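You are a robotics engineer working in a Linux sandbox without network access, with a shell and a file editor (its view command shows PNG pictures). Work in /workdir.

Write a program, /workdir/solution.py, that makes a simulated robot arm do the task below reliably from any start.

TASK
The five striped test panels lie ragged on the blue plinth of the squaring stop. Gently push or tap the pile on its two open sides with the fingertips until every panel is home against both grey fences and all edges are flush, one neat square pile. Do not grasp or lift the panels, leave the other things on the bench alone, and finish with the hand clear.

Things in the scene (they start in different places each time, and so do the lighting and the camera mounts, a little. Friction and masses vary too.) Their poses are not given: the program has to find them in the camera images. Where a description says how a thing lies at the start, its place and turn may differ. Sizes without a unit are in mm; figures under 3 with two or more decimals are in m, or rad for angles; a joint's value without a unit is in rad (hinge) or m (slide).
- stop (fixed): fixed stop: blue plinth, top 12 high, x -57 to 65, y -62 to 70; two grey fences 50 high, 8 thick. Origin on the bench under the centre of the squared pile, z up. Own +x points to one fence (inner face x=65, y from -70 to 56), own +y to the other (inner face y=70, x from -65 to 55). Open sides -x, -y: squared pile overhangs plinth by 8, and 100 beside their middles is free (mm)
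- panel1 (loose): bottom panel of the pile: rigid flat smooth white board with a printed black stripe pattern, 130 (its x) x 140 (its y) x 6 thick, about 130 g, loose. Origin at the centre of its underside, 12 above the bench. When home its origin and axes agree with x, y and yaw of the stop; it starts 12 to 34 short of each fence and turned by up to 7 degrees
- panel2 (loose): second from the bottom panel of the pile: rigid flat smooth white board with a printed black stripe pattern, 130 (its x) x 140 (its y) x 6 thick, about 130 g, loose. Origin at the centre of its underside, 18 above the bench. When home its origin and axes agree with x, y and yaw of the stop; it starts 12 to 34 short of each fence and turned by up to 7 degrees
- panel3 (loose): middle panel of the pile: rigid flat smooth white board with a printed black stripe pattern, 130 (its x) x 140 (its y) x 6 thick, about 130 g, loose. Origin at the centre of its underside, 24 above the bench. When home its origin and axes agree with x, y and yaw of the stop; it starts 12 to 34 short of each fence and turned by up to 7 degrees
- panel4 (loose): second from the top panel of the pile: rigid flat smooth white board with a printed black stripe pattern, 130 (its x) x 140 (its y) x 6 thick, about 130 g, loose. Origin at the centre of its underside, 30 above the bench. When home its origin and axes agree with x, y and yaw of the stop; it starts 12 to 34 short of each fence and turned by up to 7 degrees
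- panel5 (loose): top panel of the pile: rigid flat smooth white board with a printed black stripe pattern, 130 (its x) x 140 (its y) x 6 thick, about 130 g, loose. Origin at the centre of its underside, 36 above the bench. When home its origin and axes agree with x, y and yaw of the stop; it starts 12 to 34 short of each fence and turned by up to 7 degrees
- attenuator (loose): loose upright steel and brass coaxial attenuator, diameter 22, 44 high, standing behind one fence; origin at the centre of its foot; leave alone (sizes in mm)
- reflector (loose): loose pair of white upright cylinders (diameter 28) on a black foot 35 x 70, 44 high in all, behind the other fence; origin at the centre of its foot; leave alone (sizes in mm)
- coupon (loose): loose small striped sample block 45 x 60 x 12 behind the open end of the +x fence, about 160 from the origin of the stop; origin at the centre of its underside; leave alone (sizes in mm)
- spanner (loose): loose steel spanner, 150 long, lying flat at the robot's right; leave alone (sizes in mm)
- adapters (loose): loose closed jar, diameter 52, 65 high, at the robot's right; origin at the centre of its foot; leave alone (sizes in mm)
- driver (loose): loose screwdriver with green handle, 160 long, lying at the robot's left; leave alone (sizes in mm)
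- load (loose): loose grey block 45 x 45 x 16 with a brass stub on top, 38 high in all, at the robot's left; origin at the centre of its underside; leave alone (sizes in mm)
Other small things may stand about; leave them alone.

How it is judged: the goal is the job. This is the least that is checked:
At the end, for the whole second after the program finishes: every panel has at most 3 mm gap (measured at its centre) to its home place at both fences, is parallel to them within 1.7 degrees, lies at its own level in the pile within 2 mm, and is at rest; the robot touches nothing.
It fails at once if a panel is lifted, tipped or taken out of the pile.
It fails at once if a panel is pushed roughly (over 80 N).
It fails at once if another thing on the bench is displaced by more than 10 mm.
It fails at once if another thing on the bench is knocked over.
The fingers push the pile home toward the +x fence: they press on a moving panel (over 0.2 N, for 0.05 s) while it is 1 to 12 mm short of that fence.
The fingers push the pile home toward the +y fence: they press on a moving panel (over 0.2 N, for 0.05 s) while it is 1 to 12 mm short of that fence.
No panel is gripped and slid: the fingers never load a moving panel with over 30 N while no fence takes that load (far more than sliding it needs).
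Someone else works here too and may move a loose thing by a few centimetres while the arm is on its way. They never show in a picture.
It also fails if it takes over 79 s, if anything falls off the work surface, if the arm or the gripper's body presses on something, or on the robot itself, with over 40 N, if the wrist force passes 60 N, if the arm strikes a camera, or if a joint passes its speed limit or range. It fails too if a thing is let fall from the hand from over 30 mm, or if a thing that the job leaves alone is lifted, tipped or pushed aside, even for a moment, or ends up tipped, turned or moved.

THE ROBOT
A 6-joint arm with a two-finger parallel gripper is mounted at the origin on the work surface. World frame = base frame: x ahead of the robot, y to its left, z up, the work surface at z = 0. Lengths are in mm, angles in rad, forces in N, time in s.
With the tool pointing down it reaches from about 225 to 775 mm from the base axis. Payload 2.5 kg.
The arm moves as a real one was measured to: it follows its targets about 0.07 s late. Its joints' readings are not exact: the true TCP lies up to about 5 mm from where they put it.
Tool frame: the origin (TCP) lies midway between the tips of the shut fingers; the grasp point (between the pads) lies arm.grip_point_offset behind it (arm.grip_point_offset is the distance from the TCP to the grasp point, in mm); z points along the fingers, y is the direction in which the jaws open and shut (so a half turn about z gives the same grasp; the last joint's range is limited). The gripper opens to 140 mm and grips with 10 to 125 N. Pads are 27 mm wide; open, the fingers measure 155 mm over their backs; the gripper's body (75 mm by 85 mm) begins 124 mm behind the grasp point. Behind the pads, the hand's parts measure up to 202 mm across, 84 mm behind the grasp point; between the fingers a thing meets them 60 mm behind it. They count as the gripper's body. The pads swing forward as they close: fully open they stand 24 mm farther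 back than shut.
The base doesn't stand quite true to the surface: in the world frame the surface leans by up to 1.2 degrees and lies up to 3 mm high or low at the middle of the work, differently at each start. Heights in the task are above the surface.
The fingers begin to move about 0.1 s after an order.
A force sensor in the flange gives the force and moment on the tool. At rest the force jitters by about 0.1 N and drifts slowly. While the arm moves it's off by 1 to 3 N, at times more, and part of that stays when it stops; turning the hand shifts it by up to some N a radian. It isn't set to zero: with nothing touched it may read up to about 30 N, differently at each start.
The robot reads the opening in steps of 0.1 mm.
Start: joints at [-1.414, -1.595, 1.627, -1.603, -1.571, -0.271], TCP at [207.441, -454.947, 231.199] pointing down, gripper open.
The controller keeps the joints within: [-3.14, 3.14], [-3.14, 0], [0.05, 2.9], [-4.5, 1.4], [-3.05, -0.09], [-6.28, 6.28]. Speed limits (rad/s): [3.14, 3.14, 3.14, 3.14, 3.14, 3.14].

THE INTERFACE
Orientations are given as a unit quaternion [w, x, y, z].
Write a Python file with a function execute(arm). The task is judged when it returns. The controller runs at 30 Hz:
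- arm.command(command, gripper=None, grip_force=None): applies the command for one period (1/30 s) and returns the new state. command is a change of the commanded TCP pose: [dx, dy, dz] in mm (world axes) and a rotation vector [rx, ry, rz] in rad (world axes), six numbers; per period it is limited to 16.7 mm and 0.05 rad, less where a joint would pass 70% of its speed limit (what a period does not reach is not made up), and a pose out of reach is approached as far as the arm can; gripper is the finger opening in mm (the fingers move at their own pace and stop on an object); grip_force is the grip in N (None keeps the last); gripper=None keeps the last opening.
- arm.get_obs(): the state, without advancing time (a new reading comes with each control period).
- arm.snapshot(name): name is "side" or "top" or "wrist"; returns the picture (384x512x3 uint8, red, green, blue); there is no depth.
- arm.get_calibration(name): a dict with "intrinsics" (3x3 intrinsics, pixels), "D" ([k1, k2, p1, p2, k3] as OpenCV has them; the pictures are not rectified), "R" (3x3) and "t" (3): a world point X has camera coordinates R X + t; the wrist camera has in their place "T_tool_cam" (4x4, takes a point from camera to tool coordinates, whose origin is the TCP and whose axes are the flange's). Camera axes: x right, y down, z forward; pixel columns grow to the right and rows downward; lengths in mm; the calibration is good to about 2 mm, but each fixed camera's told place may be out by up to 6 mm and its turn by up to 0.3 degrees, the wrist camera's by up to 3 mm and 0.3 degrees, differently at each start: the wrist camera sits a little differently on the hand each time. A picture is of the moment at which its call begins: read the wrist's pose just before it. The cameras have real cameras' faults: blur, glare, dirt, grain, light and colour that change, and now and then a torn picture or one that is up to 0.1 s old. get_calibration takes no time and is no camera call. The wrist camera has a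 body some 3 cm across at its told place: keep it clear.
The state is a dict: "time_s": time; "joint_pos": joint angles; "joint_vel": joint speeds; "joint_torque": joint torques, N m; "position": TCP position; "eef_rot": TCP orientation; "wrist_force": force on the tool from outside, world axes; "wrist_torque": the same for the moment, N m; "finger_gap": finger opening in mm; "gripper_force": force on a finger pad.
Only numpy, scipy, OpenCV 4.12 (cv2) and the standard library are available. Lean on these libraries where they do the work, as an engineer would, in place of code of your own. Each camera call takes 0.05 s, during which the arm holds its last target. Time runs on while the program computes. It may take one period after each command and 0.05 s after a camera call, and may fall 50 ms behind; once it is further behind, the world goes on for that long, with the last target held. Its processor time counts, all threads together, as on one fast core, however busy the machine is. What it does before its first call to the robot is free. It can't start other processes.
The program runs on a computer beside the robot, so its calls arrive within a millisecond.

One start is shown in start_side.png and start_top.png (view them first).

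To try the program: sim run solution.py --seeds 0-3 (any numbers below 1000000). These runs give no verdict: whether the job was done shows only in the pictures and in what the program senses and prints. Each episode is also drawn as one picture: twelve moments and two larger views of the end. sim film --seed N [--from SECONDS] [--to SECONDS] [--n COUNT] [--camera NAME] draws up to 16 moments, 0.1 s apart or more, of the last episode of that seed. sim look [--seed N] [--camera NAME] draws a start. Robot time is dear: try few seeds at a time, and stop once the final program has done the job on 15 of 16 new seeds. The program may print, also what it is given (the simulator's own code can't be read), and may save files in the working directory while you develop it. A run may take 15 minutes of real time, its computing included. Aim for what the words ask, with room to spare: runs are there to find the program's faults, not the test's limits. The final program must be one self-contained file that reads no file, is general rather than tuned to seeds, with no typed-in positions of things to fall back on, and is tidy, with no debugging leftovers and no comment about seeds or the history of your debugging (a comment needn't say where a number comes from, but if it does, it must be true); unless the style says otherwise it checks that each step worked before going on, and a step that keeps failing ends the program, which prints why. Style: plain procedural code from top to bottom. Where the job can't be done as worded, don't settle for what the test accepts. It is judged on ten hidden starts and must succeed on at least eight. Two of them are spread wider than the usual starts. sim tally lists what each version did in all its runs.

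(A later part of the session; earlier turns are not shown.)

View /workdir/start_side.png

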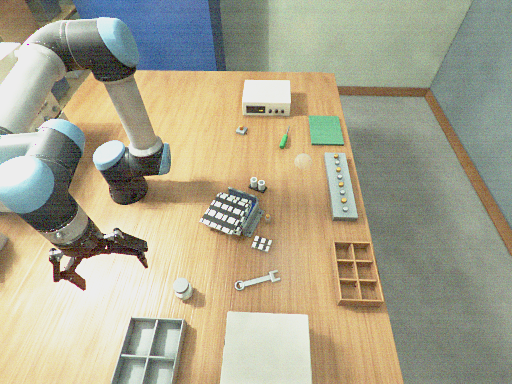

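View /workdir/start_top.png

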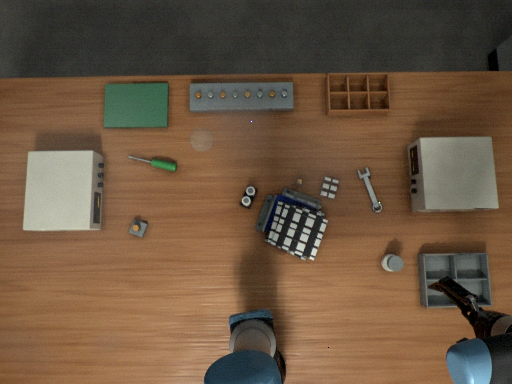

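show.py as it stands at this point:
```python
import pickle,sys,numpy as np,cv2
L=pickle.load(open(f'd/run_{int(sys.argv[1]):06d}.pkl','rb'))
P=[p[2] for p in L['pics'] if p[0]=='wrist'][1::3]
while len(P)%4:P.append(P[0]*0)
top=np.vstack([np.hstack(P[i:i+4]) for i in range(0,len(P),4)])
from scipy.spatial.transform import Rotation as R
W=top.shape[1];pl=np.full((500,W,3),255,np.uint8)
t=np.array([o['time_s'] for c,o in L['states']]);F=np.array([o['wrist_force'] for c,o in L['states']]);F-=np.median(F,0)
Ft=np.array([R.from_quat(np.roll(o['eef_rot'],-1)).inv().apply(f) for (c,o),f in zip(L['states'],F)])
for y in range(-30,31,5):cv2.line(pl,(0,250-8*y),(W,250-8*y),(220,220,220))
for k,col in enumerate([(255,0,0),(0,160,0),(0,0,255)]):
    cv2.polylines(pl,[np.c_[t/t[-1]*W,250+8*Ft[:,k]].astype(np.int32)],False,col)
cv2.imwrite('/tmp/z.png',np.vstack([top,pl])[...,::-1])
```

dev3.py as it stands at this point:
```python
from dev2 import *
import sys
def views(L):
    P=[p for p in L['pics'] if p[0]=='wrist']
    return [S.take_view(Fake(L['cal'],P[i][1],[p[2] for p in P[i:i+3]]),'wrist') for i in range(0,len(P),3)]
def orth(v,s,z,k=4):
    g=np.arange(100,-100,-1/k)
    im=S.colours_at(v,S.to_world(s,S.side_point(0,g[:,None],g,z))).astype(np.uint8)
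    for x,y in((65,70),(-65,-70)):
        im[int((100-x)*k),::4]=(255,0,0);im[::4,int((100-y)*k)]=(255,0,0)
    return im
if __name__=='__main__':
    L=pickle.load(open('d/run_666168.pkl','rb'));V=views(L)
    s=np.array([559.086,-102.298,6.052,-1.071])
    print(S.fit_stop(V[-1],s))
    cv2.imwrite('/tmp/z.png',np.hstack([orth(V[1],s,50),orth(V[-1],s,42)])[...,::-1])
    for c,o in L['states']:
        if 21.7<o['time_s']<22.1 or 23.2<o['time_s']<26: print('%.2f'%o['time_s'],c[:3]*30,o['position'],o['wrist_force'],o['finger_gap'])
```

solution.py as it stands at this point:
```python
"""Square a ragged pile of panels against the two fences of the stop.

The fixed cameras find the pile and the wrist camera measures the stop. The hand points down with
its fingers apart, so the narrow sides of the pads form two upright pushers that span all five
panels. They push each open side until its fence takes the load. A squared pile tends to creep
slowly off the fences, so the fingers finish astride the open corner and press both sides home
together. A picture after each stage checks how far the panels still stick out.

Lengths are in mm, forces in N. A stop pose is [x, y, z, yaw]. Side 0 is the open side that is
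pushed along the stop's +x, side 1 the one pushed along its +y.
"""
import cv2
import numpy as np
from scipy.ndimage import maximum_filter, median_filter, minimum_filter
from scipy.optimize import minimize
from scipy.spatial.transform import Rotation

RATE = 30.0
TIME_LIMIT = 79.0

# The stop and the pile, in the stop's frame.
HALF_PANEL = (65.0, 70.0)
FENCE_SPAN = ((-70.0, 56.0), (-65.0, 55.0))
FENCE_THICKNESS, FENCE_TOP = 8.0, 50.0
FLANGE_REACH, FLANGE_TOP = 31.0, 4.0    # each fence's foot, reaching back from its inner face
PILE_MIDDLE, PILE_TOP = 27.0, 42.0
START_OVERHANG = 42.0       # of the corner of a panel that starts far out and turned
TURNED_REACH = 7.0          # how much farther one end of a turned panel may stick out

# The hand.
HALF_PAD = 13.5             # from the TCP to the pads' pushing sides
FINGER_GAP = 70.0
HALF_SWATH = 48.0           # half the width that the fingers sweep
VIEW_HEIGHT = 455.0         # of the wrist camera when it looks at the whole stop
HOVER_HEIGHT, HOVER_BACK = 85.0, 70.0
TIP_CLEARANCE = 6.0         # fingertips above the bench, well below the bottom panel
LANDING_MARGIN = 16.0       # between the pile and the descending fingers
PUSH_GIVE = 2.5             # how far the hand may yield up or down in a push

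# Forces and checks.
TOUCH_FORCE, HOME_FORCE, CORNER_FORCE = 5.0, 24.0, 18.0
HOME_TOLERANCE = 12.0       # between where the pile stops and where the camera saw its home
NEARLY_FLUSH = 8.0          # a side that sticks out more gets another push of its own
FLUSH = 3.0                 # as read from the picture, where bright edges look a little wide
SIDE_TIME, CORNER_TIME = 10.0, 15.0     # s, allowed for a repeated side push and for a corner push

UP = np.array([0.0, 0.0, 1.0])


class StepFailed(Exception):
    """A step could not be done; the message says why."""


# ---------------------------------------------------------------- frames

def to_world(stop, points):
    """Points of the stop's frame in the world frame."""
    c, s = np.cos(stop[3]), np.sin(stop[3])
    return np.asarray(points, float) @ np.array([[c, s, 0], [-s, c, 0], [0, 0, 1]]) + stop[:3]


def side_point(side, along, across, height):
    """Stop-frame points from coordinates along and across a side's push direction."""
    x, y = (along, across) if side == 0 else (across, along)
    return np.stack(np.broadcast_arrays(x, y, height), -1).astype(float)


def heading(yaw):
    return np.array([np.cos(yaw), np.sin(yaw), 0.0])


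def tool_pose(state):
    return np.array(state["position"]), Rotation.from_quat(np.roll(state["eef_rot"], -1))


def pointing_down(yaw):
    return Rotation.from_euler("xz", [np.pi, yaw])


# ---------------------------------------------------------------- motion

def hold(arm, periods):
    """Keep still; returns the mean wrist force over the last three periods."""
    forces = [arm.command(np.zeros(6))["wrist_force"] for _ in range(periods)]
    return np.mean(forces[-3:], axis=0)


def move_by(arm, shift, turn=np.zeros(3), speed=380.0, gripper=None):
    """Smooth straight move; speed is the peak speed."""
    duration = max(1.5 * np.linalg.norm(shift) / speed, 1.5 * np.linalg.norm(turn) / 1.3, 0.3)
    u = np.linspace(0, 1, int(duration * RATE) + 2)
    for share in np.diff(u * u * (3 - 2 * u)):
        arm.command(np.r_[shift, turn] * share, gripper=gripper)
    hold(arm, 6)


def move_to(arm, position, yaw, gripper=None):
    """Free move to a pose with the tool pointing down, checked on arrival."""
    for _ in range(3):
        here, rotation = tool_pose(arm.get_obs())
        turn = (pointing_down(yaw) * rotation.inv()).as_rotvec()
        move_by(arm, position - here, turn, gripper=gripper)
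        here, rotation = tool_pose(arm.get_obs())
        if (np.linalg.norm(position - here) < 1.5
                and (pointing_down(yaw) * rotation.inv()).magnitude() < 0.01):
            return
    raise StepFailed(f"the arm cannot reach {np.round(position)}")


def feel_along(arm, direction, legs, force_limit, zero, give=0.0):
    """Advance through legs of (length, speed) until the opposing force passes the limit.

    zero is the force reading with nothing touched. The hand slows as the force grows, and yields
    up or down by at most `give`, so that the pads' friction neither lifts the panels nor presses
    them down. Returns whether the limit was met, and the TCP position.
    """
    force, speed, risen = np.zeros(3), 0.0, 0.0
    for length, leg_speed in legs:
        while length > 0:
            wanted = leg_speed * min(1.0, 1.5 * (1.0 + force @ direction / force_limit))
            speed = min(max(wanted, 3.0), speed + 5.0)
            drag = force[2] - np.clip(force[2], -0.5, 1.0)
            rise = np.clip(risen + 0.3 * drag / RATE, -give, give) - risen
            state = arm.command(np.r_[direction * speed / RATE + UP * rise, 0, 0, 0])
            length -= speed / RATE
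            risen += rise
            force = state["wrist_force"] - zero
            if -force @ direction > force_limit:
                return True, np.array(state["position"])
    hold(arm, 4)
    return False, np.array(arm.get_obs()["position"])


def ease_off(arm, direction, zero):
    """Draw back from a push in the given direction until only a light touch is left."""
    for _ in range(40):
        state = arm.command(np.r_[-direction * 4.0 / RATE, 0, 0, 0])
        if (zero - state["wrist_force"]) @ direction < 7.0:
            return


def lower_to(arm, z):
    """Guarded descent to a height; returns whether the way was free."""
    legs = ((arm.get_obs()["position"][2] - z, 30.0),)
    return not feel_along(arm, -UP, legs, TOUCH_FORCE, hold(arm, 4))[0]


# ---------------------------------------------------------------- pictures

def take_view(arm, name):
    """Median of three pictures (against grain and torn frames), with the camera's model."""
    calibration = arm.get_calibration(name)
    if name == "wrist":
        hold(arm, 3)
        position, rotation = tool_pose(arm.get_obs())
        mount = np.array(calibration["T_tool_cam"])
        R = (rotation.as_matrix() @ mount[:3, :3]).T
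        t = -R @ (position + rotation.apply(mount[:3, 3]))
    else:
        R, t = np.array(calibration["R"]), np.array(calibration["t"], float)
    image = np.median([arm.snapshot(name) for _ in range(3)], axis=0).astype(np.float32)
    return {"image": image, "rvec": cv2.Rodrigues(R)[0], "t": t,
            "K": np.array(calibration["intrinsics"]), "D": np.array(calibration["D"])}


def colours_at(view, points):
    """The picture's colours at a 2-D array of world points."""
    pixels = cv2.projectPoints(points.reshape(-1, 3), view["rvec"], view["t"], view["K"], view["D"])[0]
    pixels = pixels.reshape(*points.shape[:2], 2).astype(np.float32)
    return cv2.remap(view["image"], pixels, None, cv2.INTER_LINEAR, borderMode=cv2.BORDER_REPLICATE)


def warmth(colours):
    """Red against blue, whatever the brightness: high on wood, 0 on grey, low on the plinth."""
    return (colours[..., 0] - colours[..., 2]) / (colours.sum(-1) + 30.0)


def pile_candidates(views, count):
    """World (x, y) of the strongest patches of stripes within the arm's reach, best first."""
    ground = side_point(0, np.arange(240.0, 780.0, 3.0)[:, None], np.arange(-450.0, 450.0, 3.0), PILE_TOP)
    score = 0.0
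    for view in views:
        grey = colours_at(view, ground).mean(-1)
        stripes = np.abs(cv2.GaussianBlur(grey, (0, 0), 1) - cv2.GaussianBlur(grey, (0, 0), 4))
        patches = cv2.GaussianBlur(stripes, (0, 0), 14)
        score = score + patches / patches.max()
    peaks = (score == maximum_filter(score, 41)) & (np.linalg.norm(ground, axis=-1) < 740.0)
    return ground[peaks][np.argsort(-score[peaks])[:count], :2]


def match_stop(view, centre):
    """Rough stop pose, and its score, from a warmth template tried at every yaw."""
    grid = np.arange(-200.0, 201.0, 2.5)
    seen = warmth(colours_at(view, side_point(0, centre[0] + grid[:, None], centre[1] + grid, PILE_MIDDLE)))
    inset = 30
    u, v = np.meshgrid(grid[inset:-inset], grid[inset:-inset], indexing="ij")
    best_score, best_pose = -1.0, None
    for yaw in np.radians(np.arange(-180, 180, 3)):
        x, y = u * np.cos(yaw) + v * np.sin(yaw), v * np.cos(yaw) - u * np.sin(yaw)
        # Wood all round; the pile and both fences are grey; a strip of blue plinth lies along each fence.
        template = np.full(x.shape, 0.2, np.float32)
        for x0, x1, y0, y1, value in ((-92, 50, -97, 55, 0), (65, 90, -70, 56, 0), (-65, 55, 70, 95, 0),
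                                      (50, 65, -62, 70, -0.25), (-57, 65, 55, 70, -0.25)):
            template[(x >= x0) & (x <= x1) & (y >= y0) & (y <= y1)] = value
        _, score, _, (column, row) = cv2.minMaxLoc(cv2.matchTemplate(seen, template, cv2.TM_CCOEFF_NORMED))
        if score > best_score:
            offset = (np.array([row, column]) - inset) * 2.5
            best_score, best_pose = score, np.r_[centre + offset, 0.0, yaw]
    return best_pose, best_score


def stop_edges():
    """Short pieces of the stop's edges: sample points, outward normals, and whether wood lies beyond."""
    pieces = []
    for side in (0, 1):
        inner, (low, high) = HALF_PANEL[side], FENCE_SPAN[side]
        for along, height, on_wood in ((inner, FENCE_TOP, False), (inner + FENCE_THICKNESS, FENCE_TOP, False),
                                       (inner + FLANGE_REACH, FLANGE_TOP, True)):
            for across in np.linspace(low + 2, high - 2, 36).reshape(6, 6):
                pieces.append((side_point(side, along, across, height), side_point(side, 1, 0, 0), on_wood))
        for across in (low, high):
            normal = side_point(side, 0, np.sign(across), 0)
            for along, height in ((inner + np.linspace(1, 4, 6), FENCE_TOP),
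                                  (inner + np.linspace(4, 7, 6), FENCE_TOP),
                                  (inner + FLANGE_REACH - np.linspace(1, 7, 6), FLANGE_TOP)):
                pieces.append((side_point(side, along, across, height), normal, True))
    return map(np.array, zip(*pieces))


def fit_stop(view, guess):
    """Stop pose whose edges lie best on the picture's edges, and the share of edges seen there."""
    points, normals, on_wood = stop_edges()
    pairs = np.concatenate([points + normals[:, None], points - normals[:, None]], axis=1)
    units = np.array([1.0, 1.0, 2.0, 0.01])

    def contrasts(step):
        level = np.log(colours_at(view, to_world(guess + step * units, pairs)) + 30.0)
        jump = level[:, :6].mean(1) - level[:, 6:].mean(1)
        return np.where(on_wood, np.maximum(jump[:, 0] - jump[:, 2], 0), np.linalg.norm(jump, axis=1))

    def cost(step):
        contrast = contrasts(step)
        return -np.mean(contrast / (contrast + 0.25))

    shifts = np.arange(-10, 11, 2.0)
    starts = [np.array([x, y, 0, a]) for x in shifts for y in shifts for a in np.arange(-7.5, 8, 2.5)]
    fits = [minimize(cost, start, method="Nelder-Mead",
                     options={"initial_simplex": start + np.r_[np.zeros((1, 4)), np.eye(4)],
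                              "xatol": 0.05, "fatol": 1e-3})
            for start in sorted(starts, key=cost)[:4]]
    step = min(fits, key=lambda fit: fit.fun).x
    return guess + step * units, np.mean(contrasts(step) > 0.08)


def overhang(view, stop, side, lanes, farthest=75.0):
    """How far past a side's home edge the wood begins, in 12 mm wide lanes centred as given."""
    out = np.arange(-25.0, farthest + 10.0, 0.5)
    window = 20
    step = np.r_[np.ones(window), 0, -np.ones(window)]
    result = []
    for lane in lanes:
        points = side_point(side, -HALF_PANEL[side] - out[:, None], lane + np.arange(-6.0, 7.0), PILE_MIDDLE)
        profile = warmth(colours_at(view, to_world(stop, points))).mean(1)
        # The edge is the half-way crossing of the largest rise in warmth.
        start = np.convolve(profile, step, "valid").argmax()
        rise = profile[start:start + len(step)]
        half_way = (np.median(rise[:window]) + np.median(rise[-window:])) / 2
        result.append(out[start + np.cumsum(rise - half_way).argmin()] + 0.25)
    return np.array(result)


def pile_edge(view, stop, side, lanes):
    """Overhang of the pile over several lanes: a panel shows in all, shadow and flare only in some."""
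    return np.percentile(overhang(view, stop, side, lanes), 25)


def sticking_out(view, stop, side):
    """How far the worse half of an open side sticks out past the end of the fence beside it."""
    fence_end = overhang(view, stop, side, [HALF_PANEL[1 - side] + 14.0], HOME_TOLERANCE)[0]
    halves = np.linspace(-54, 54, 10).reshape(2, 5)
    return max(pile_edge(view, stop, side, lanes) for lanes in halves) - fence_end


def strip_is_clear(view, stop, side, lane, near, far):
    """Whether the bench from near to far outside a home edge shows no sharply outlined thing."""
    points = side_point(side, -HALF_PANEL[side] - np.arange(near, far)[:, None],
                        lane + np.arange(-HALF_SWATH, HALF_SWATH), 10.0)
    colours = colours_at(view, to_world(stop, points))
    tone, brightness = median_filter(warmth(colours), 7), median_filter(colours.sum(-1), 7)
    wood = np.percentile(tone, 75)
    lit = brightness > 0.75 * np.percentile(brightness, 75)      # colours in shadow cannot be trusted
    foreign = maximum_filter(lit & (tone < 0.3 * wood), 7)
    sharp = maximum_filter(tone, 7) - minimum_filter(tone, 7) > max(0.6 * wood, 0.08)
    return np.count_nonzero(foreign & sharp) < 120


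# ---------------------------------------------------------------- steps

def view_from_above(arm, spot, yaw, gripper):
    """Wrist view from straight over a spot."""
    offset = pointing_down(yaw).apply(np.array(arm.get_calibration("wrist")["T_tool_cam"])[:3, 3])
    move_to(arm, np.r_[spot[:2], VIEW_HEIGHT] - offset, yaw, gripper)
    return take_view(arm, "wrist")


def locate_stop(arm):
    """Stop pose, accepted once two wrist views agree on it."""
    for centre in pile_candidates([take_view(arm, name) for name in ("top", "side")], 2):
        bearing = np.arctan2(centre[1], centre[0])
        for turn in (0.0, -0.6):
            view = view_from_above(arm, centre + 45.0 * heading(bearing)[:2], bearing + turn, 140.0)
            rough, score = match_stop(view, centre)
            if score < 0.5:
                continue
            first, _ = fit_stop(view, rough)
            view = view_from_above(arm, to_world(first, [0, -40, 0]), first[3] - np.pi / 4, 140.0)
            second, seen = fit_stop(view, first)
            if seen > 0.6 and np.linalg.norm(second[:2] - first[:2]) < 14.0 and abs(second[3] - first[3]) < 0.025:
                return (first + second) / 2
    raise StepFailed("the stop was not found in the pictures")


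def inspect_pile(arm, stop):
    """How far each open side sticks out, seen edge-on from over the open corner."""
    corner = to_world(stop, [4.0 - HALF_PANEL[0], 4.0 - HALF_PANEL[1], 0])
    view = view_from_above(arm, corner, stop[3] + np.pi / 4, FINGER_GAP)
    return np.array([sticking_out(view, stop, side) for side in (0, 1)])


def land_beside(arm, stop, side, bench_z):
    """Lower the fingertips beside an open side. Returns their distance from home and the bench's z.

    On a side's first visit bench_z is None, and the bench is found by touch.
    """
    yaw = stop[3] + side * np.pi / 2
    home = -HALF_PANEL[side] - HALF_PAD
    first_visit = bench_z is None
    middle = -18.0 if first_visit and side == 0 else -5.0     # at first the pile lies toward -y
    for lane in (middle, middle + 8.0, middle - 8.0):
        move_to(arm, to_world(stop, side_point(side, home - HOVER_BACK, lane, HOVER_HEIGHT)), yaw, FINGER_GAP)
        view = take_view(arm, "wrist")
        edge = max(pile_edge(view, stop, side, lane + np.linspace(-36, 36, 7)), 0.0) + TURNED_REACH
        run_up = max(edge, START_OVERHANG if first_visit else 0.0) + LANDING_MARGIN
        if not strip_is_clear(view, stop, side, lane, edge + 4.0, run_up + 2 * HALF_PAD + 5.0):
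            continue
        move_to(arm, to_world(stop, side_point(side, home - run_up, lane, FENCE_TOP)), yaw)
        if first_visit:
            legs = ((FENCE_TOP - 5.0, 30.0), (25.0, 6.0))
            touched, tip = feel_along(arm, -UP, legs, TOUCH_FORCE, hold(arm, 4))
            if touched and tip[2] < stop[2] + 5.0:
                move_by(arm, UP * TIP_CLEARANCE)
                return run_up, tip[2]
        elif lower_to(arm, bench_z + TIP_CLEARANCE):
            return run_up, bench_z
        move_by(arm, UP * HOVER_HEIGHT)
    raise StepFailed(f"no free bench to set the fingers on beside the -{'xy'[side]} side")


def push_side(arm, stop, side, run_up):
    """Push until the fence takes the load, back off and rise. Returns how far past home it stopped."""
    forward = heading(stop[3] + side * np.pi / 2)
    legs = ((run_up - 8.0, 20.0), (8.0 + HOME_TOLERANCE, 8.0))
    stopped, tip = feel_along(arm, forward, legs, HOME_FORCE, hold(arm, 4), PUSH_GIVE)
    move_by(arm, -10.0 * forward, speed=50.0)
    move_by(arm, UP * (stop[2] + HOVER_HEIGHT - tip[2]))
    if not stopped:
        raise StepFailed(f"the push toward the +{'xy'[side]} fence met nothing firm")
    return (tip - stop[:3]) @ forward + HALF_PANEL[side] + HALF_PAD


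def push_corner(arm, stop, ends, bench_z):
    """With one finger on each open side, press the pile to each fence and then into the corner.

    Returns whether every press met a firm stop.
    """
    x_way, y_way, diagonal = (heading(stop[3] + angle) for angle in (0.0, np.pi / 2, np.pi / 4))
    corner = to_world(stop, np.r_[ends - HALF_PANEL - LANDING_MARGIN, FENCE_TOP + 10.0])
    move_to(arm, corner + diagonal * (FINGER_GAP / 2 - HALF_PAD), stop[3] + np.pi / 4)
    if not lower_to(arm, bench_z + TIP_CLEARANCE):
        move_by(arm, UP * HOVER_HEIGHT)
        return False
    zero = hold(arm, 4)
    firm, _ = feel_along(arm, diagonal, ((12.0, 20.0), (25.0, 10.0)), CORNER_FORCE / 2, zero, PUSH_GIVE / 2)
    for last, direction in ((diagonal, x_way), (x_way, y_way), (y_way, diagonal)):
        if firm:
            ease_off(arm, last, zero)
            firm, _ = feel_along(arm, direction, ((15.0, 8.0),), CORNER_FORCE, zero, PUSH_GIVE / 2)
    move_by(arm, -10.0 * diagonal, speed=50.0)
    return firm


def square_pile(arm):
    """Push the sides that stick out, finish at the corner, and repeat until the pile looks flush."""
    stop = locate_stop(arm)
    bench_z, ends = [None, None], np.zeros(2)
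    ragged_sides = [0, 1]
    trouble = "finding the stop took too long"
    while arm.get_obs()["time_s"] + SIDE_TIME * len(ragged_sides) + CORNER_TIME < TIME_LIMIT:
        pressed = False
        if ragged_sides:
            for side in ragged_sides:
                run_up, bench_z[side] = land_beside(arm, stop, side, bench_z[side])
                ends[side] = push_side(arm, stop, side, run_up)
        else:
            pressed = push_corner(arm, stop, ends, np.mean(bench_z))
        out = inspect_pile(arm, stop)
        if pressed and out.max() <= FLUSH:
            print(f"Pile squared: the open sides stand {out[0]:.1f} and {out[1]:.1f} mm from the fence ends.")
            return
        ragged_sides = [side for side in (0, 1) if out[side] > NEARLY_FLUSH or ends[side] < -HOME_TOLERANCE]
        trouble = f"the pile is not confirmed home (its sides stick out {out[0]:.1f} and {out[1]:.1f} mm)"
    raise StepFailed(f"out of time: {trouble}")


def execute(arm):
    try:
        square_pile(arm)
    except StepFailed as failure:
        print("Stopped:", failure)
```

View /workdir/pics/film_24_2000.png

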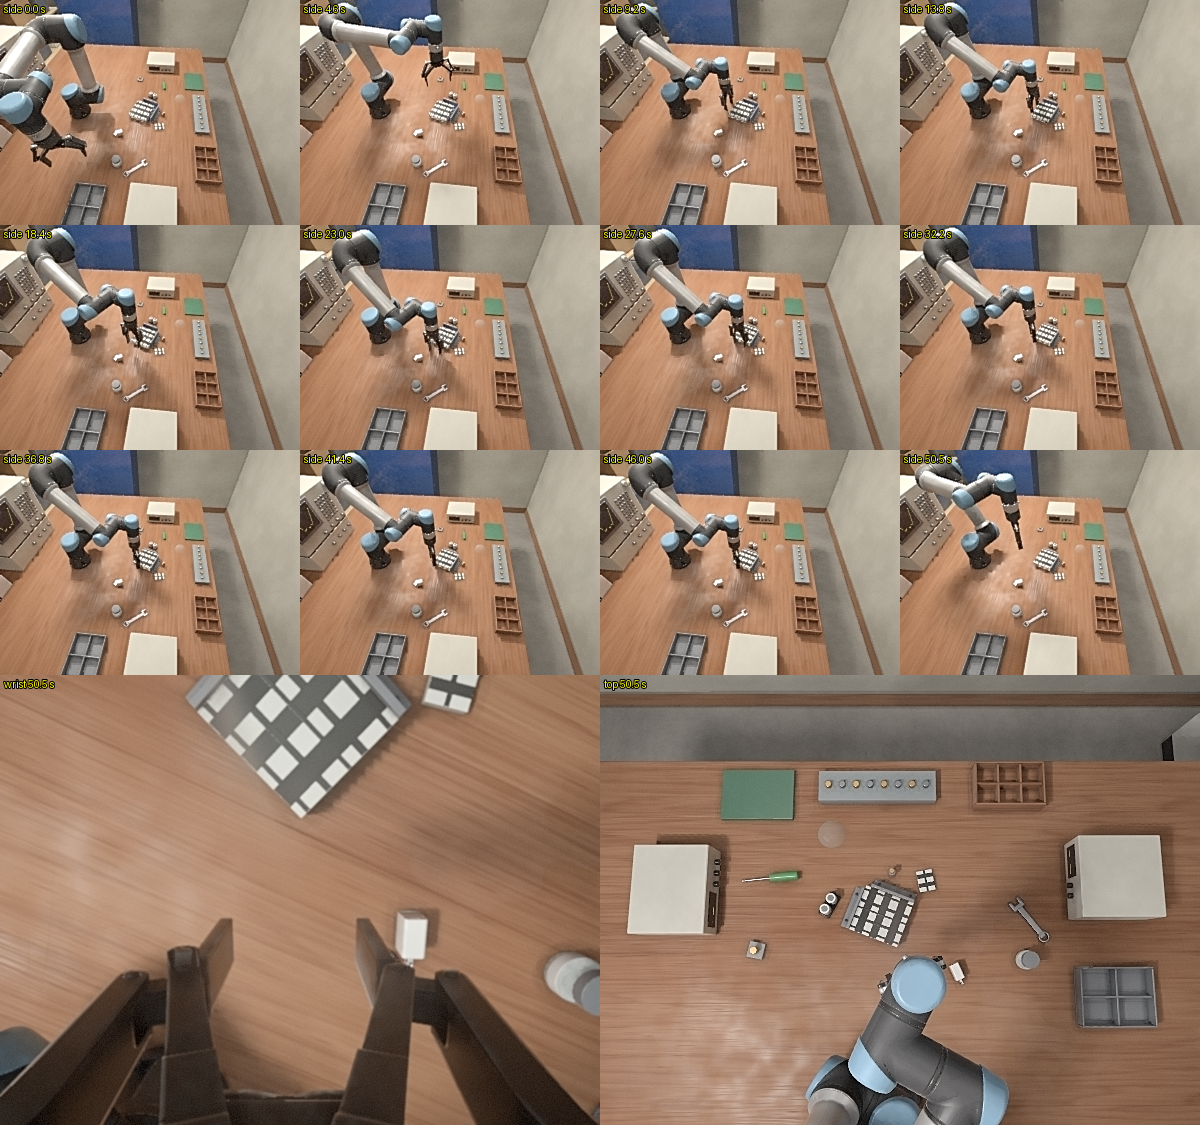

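```bash
cd /workdir; sed 's/^        out = inspect_pile(arm, stop)/&; print(stop, ends, bench_z, pressed, out, arm.get_obs()["time_s"])/' solution.py | cat - wrap.py > dev.py; sim run dev.py --seeds 2000 | tee /tmp/o; python3 show.py $(awk '/log/{print $2}' /tmp/o)
```

View /tmp/z.png

```text
seed 2000: ran (50.73 s, 0.56 s of it while the program computed)
  peaks (forces smoothed over 0.04 s; joint_speed as a share of its limit): {'wrist_N': 24.79, 'joint_speed': 0.5}
  printed:
    [ 4.80254666e+02  4.03316362e+01  3.66836894e+00 -3.60954962e-01] [ 1.46799433 -0.13686426] [np.float64(-0.8109749384066639), np.float64(2.007603141774571)] False [1.  2.5] 30.1083
    [ 4.80254666e+02  4.03316362e+01  3.66836894e+00 -3.60954962e-01] [ 1.46799433 -0.13686426] [np.float64(-0.8109749384066639), np.float64(2.007603141774571)] True [0. 4.] 39.7583
    [ 4.80254666e+02  4.03316362e+01  3.66836894e+00 -3.60954962e-01] [ 1.46799433 -0.13686426] [np.float64(-0.8109749384066639), np.float64(2.007603141774571)] True [0.5 3. ] 49.375
    Pile squared: the open sides stand 0.5 and 3.0 mm from the fence ends.
    log 279667
seed 2000 drawn, picture: /workdir/pics/film_25_2000.png
1 run
```

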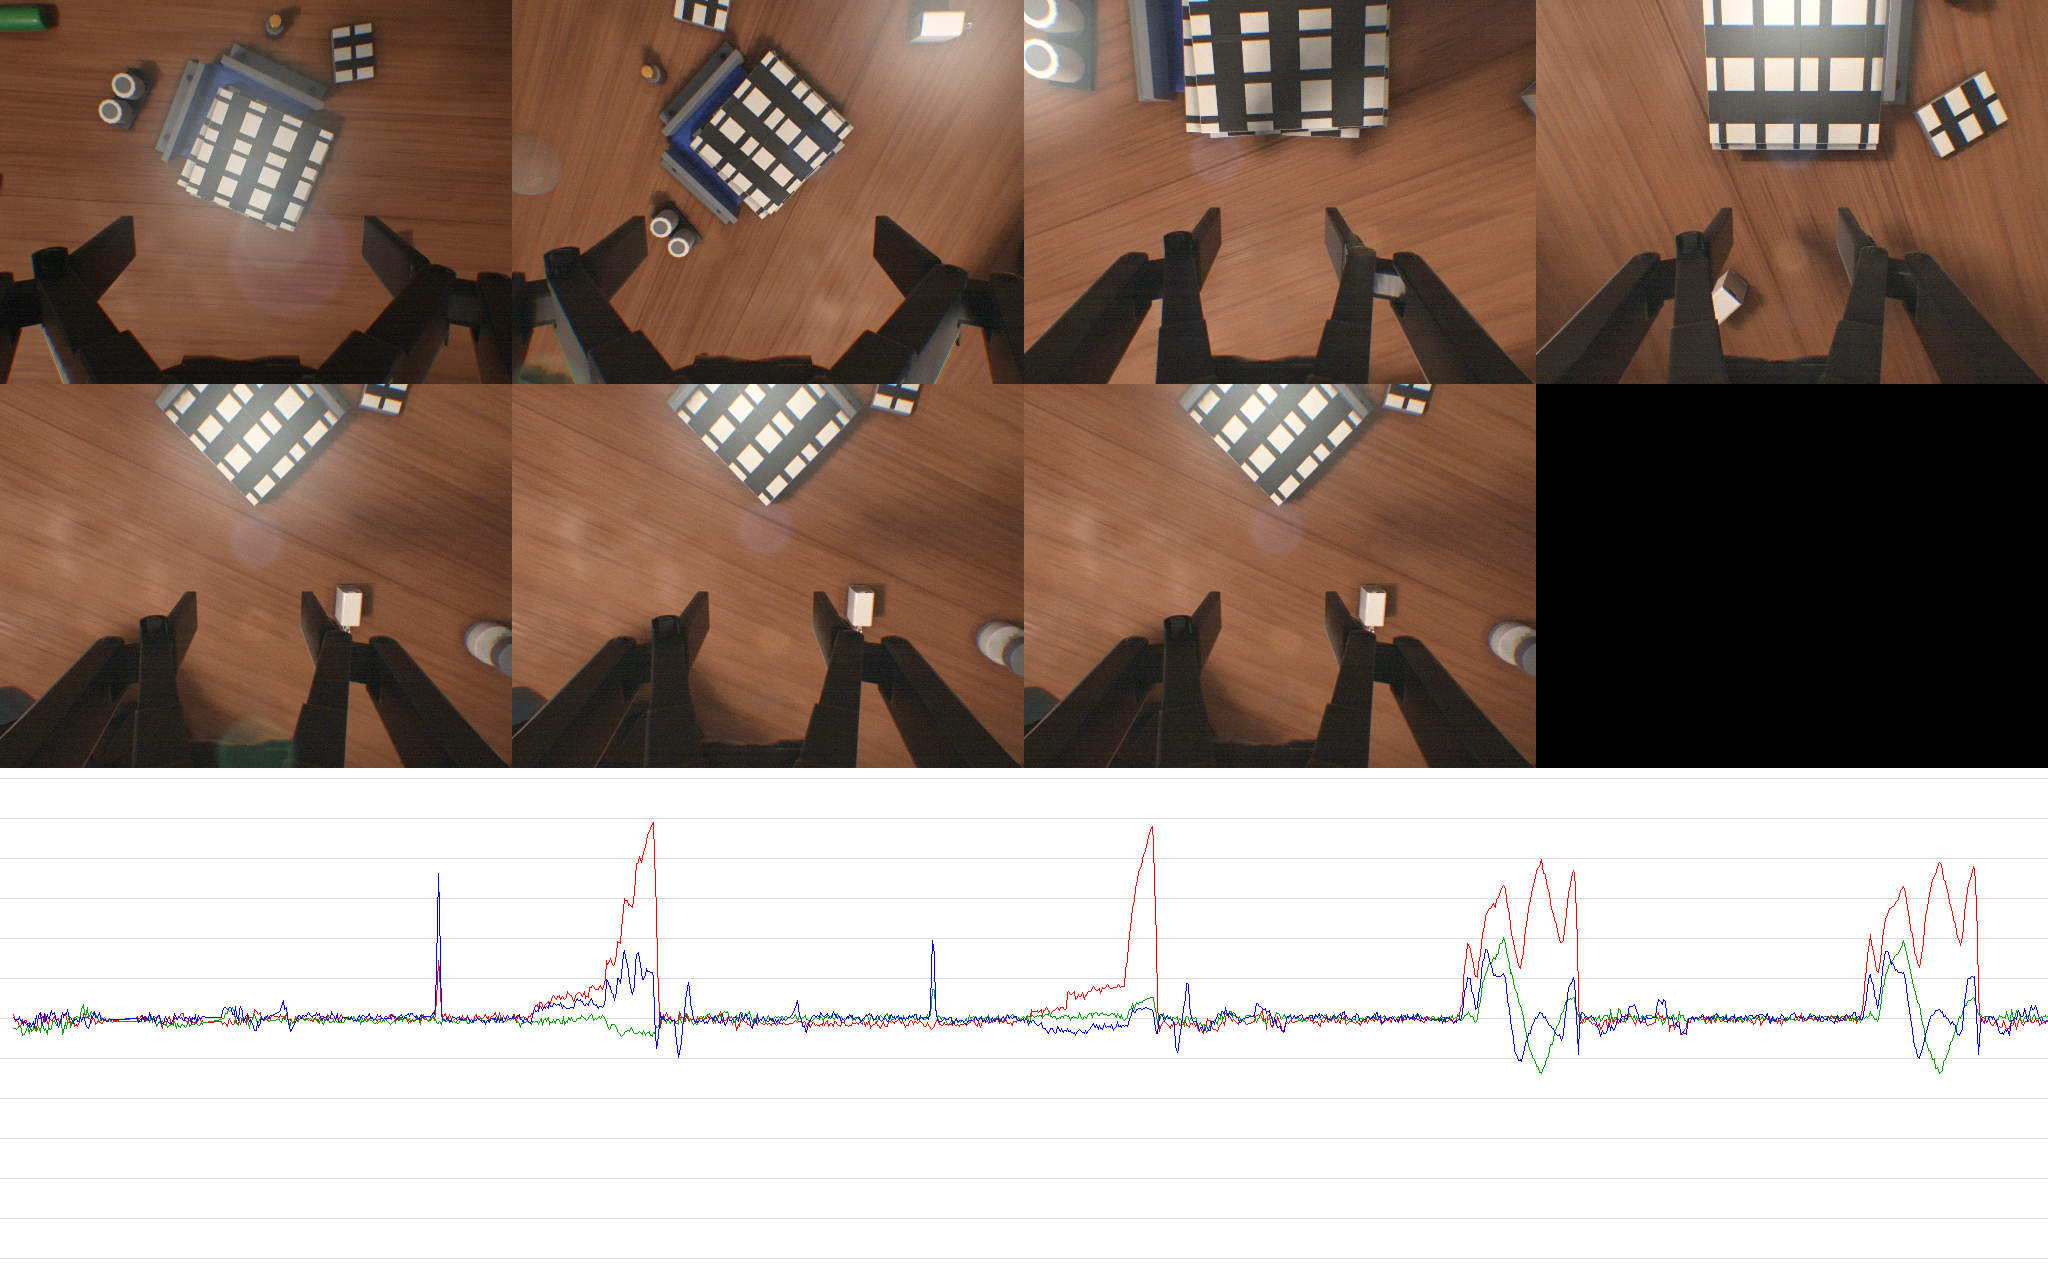

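```bash
cd /workdir; python3 - <<'E'
from dev3 import *
L=pickle.load(open(f'd/run_279667.pkl','rb'));V=views(L);s=np.array([480.25,40.33,3.67,-.361])
R=[]
for v in V[4:]:
    im=S.colours_at(v,S.to_world(s,S.side_point(0,np.arange(-75,100,1/9)[None],np.arange(-55,-95,-1/9)[:,None],27.)))
    R.append((255*(im/255)**.6).astype(np.uint8)); print(S.overhang(v,s,1,np.linspace(-54,54,10)),S.overhang(v,s,1,[79],12))
cv2.imwrite('/tmp/z2.png',np.vstack(R)[...,::-1])
E
```

View /tmp/z2.png

```text
[ 5.75 13.25 15.25 16.25 15.75 15.75 15.75 15.75 15.75 15.25] [13.25]
[ 4.75 10.75 13.75 13.75 13.75 15.25 15.25 15.25 15.75 15.25] [11.25]
[ 4.75 11.25 13.75 14.25 14.25 14.75 14.75 15.25 14.25 15.75] [11.75]
```

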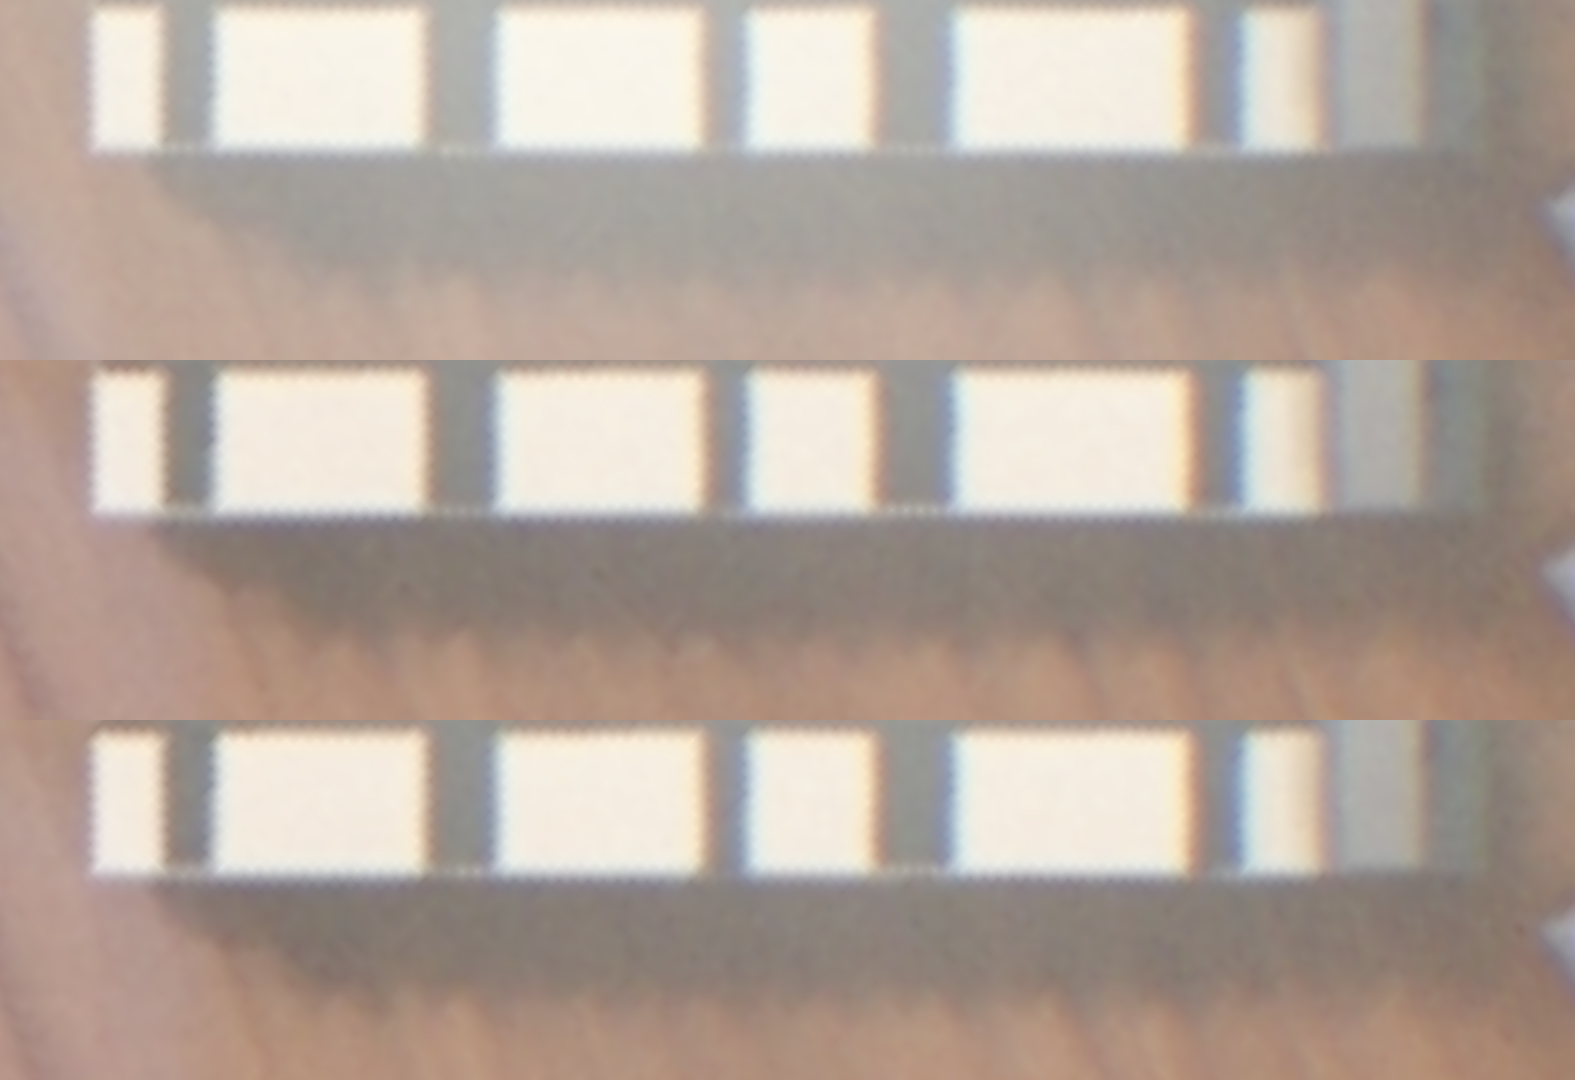

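```bash
cd /workdir; python3 - <<'E'
s=open('solution.py').read()
def rep(a,b):
    global s
    assert s.count(a)==1,a
    s=s.replace(a,b)
a=s.index('def overhang');b=s.index('def strip_is_clear')
s=s[:a]+'''def overhang(view, stop, side, low, high):
    """How far past a side's home edge the pile reaches, between two positions along that side.

    The pile ends where its stripes do; shadows and flare have no such sharp lines across them.
    """
    step = 0.5
    out = np.arange(-40.0, 90.0, step)
    points = side_point(side, -HALF_PANEL[side] - out[:, None], np.arange(low, high), PILE_MIDDLE)
    level = np.log(colours_at(view, to_world(stop, points))[..., 1] + 30.0)
    lines = gaussian_filter1d(level, 1.0, axis=1) - gaussian_filter1d(level, 3.0, axis=1)
    strength = lines.std(axis=1)
    floor = np.percentile(strength, 20)
    striped = out[strength > floor + 0.3 * (strength[out < 0].max() - floor)]
    breaks = np.flatnonzero(np.diff(striped, append=np.inf) > WIDEST_STRIPE)
    return striped[breaks[0]] + step / 2


'''+s[b:]
rep("from scipy.ndimage import ","from scipy.ndimage import gaussian_filter1d, ")
rep("TURNED_REACH = 7.0          # how much farther one end of a turned panel may stick out\n","TURNED_REACH = 5.0          # how far a turned panel's corner may reach past its last stripe\nWIDEST_STRIPE = 28.0        # no black band on a panel is wider\n")
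rep("max(pile_edge(view, stop, side, lane + np.linspace(-36, 36, 7)), 0.0)","max(overhang(view, stop, side, lane - HALF_SWATH, lane + HALF_SWATH), 0.0)")
a=s.index('def locate_stop');b=s.index('def land_beside')
s=s[:a]+'''def view_from_open_corner(arm, stop):
    """From over the open corner both open sides are seen edge-on, so no panel hides another."""
    corner = to_world(stop, [-HALF_PANEL[0], -HALF_PANEL[1], 0])
    return view_from_above(arm, corner, stop[3] - np.pi / 4, 140.0)


def locate_stop(arm):
    """Stop poses as seen from over the pile and from over the open corner, once the two agree."""
    for centre in pile_candidates([take_view(arm, name) for name in ("top", "side")], 2):
        bearing = np.arctan2(centre[1], centre[0])
        for turn in (0.0, -0.6):
            view = view_from_above(arm, centre + 45.0 * heading(bearing)[:2], bearing + turn, 140.0)
            rough, score = match_stop(view, centre)
            if score < 0.5:
                continue
            first, _ = fit_stop(view, rough)
            second, seen = fit_stop(view_from_open_corner(arm, first), first)
            if seen > 0.6 and np.linalg.norm(second[:2] - first[:2]) < 14.0 and abs(second[3] - first[3]) < 0.025:
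                return first, second
    raise StepFailed("the stop was not found in the pictures")


def inspect_pile(arm, first, second):
    """How far the worse half of each open side sticks out.

    The picture is taken from where the second stop pose was measured, so calibration errors cancel.
    """
    view = view_from_open_corner(arm, first)
    return np.array([max(overhang(view, second, side, -60.0, 0.0), overhang(view, second, side, 0.0, 60.0))
                     for side in (0, 1)])


'''+s[b:]
rep("    stop = locate_stop(arm)\n","    first, second = locate_stop(arm)\n    stop = (first + second) / 2\n")
rep("out = inspect_pile(arm, stop)","out = inspect_pile(arm, first, second)")
rep("stand {out[0]:.1f} and {out[1]:.1f} mm from the fence ends.","stand {out[0]:.1f} and {out[1]:.1f} mm from home.")
rep("FLUSH = 3.0                 # as read from the picture, where bright edges look a little wide","FLUSH = 2.5")
rep('''def view_from_above(arm, spot, yaw, gripper):
    """Wrist view from straight over a spot."""''','''def view_from_above(arm, spot, yaw):
    """Wrist view from straight over a spot, with the fingers opened out of the way."""''')
rep("- offset, yaw, gripper)","- offset, yaw, 140.0)")
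rep("np.pi / 4, 140.0)","np.pi / 4)");rep("bearing + turn, 140.0)","bearing + turn)")
rep("HALF_PAD), stop[3] + np.pi / 4)","HALF_PAD), stop[3] + np.pi / 4, FINGER_GAP)")
open('solution.py','w').write(s)
E
python3 - <<'E'
from dev3 import *
rows=[]
for f,s in ((279667,[480.25,40.33,3.67,-.361]),(760111,[565.3,97.25,-.6,.264]),(647484,[590.5,-17.2,1.4,-.795]),(430231,[491.2,24.3,-1.5,-.149]),(967508,[458.5,119.2,1.7,-.616]),(866957,[486,-122,2.6,.032]),(133315,[471.6,-109.7,-1.6,-1.054]),(666168,[559.086,-102.298,6.052,-1.071])):
    L=pickle.load(open(f'd/run_{f}.pkl','rb'));V=views(L);s=np.array(s);row=[]
    for i,side,rg in ((2,0,[(-66,30)]),(5 if f==760111 else 3,1,[(-53,43)]),(-1,0,[(-60,0),(0,60)]),(-1,1,[(-60,0),(0,60)])):
        im=S.colours_at(V[i],S.to_world(s,S.side_point(side,-S.HALF_PANEL[side]-np.arange(-15,60,1/2.6)[:,None],np.arange(-75,95,1/2.6),27.)))
        im=(255*(im/255)**.7).astype(np.uint8)
        for lo,hi in rg:
            e=S.overhang(V[i],s,side,lo,hi);im[int(round((e+15)*2.6)),int((lo+75)*2.6):int((hi+75)*2.6):2]=(255,0,0);print(e,end=' ')
        row.append(im)
    rows.append(np.hstack(row));print()
cv2.imwrite('/tmp/z2.png',np.vstack(rows)[...,::-1])
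E
```

View /tmp/z2.png

```text
28.25 39.25 -0.25 -0.75 2.25 2.25 
33.25 28.25 6.25 5.75 2.25 1.75 
30.25 34.25 -0.25 -0.25 2.75 2.75 
30.75 39.75 1.25 0.75 0.75 0.75 
24.75 34.75 -2.75 -2.75 0.25 0.25 
33.75 22.25 -2.25 -2.25 1.75 1.75 
32.75 27.25 -0.75 -1.25 2.75 3.25 
34.75 41.75 1.75 2.25 -0.25 -0.25
```

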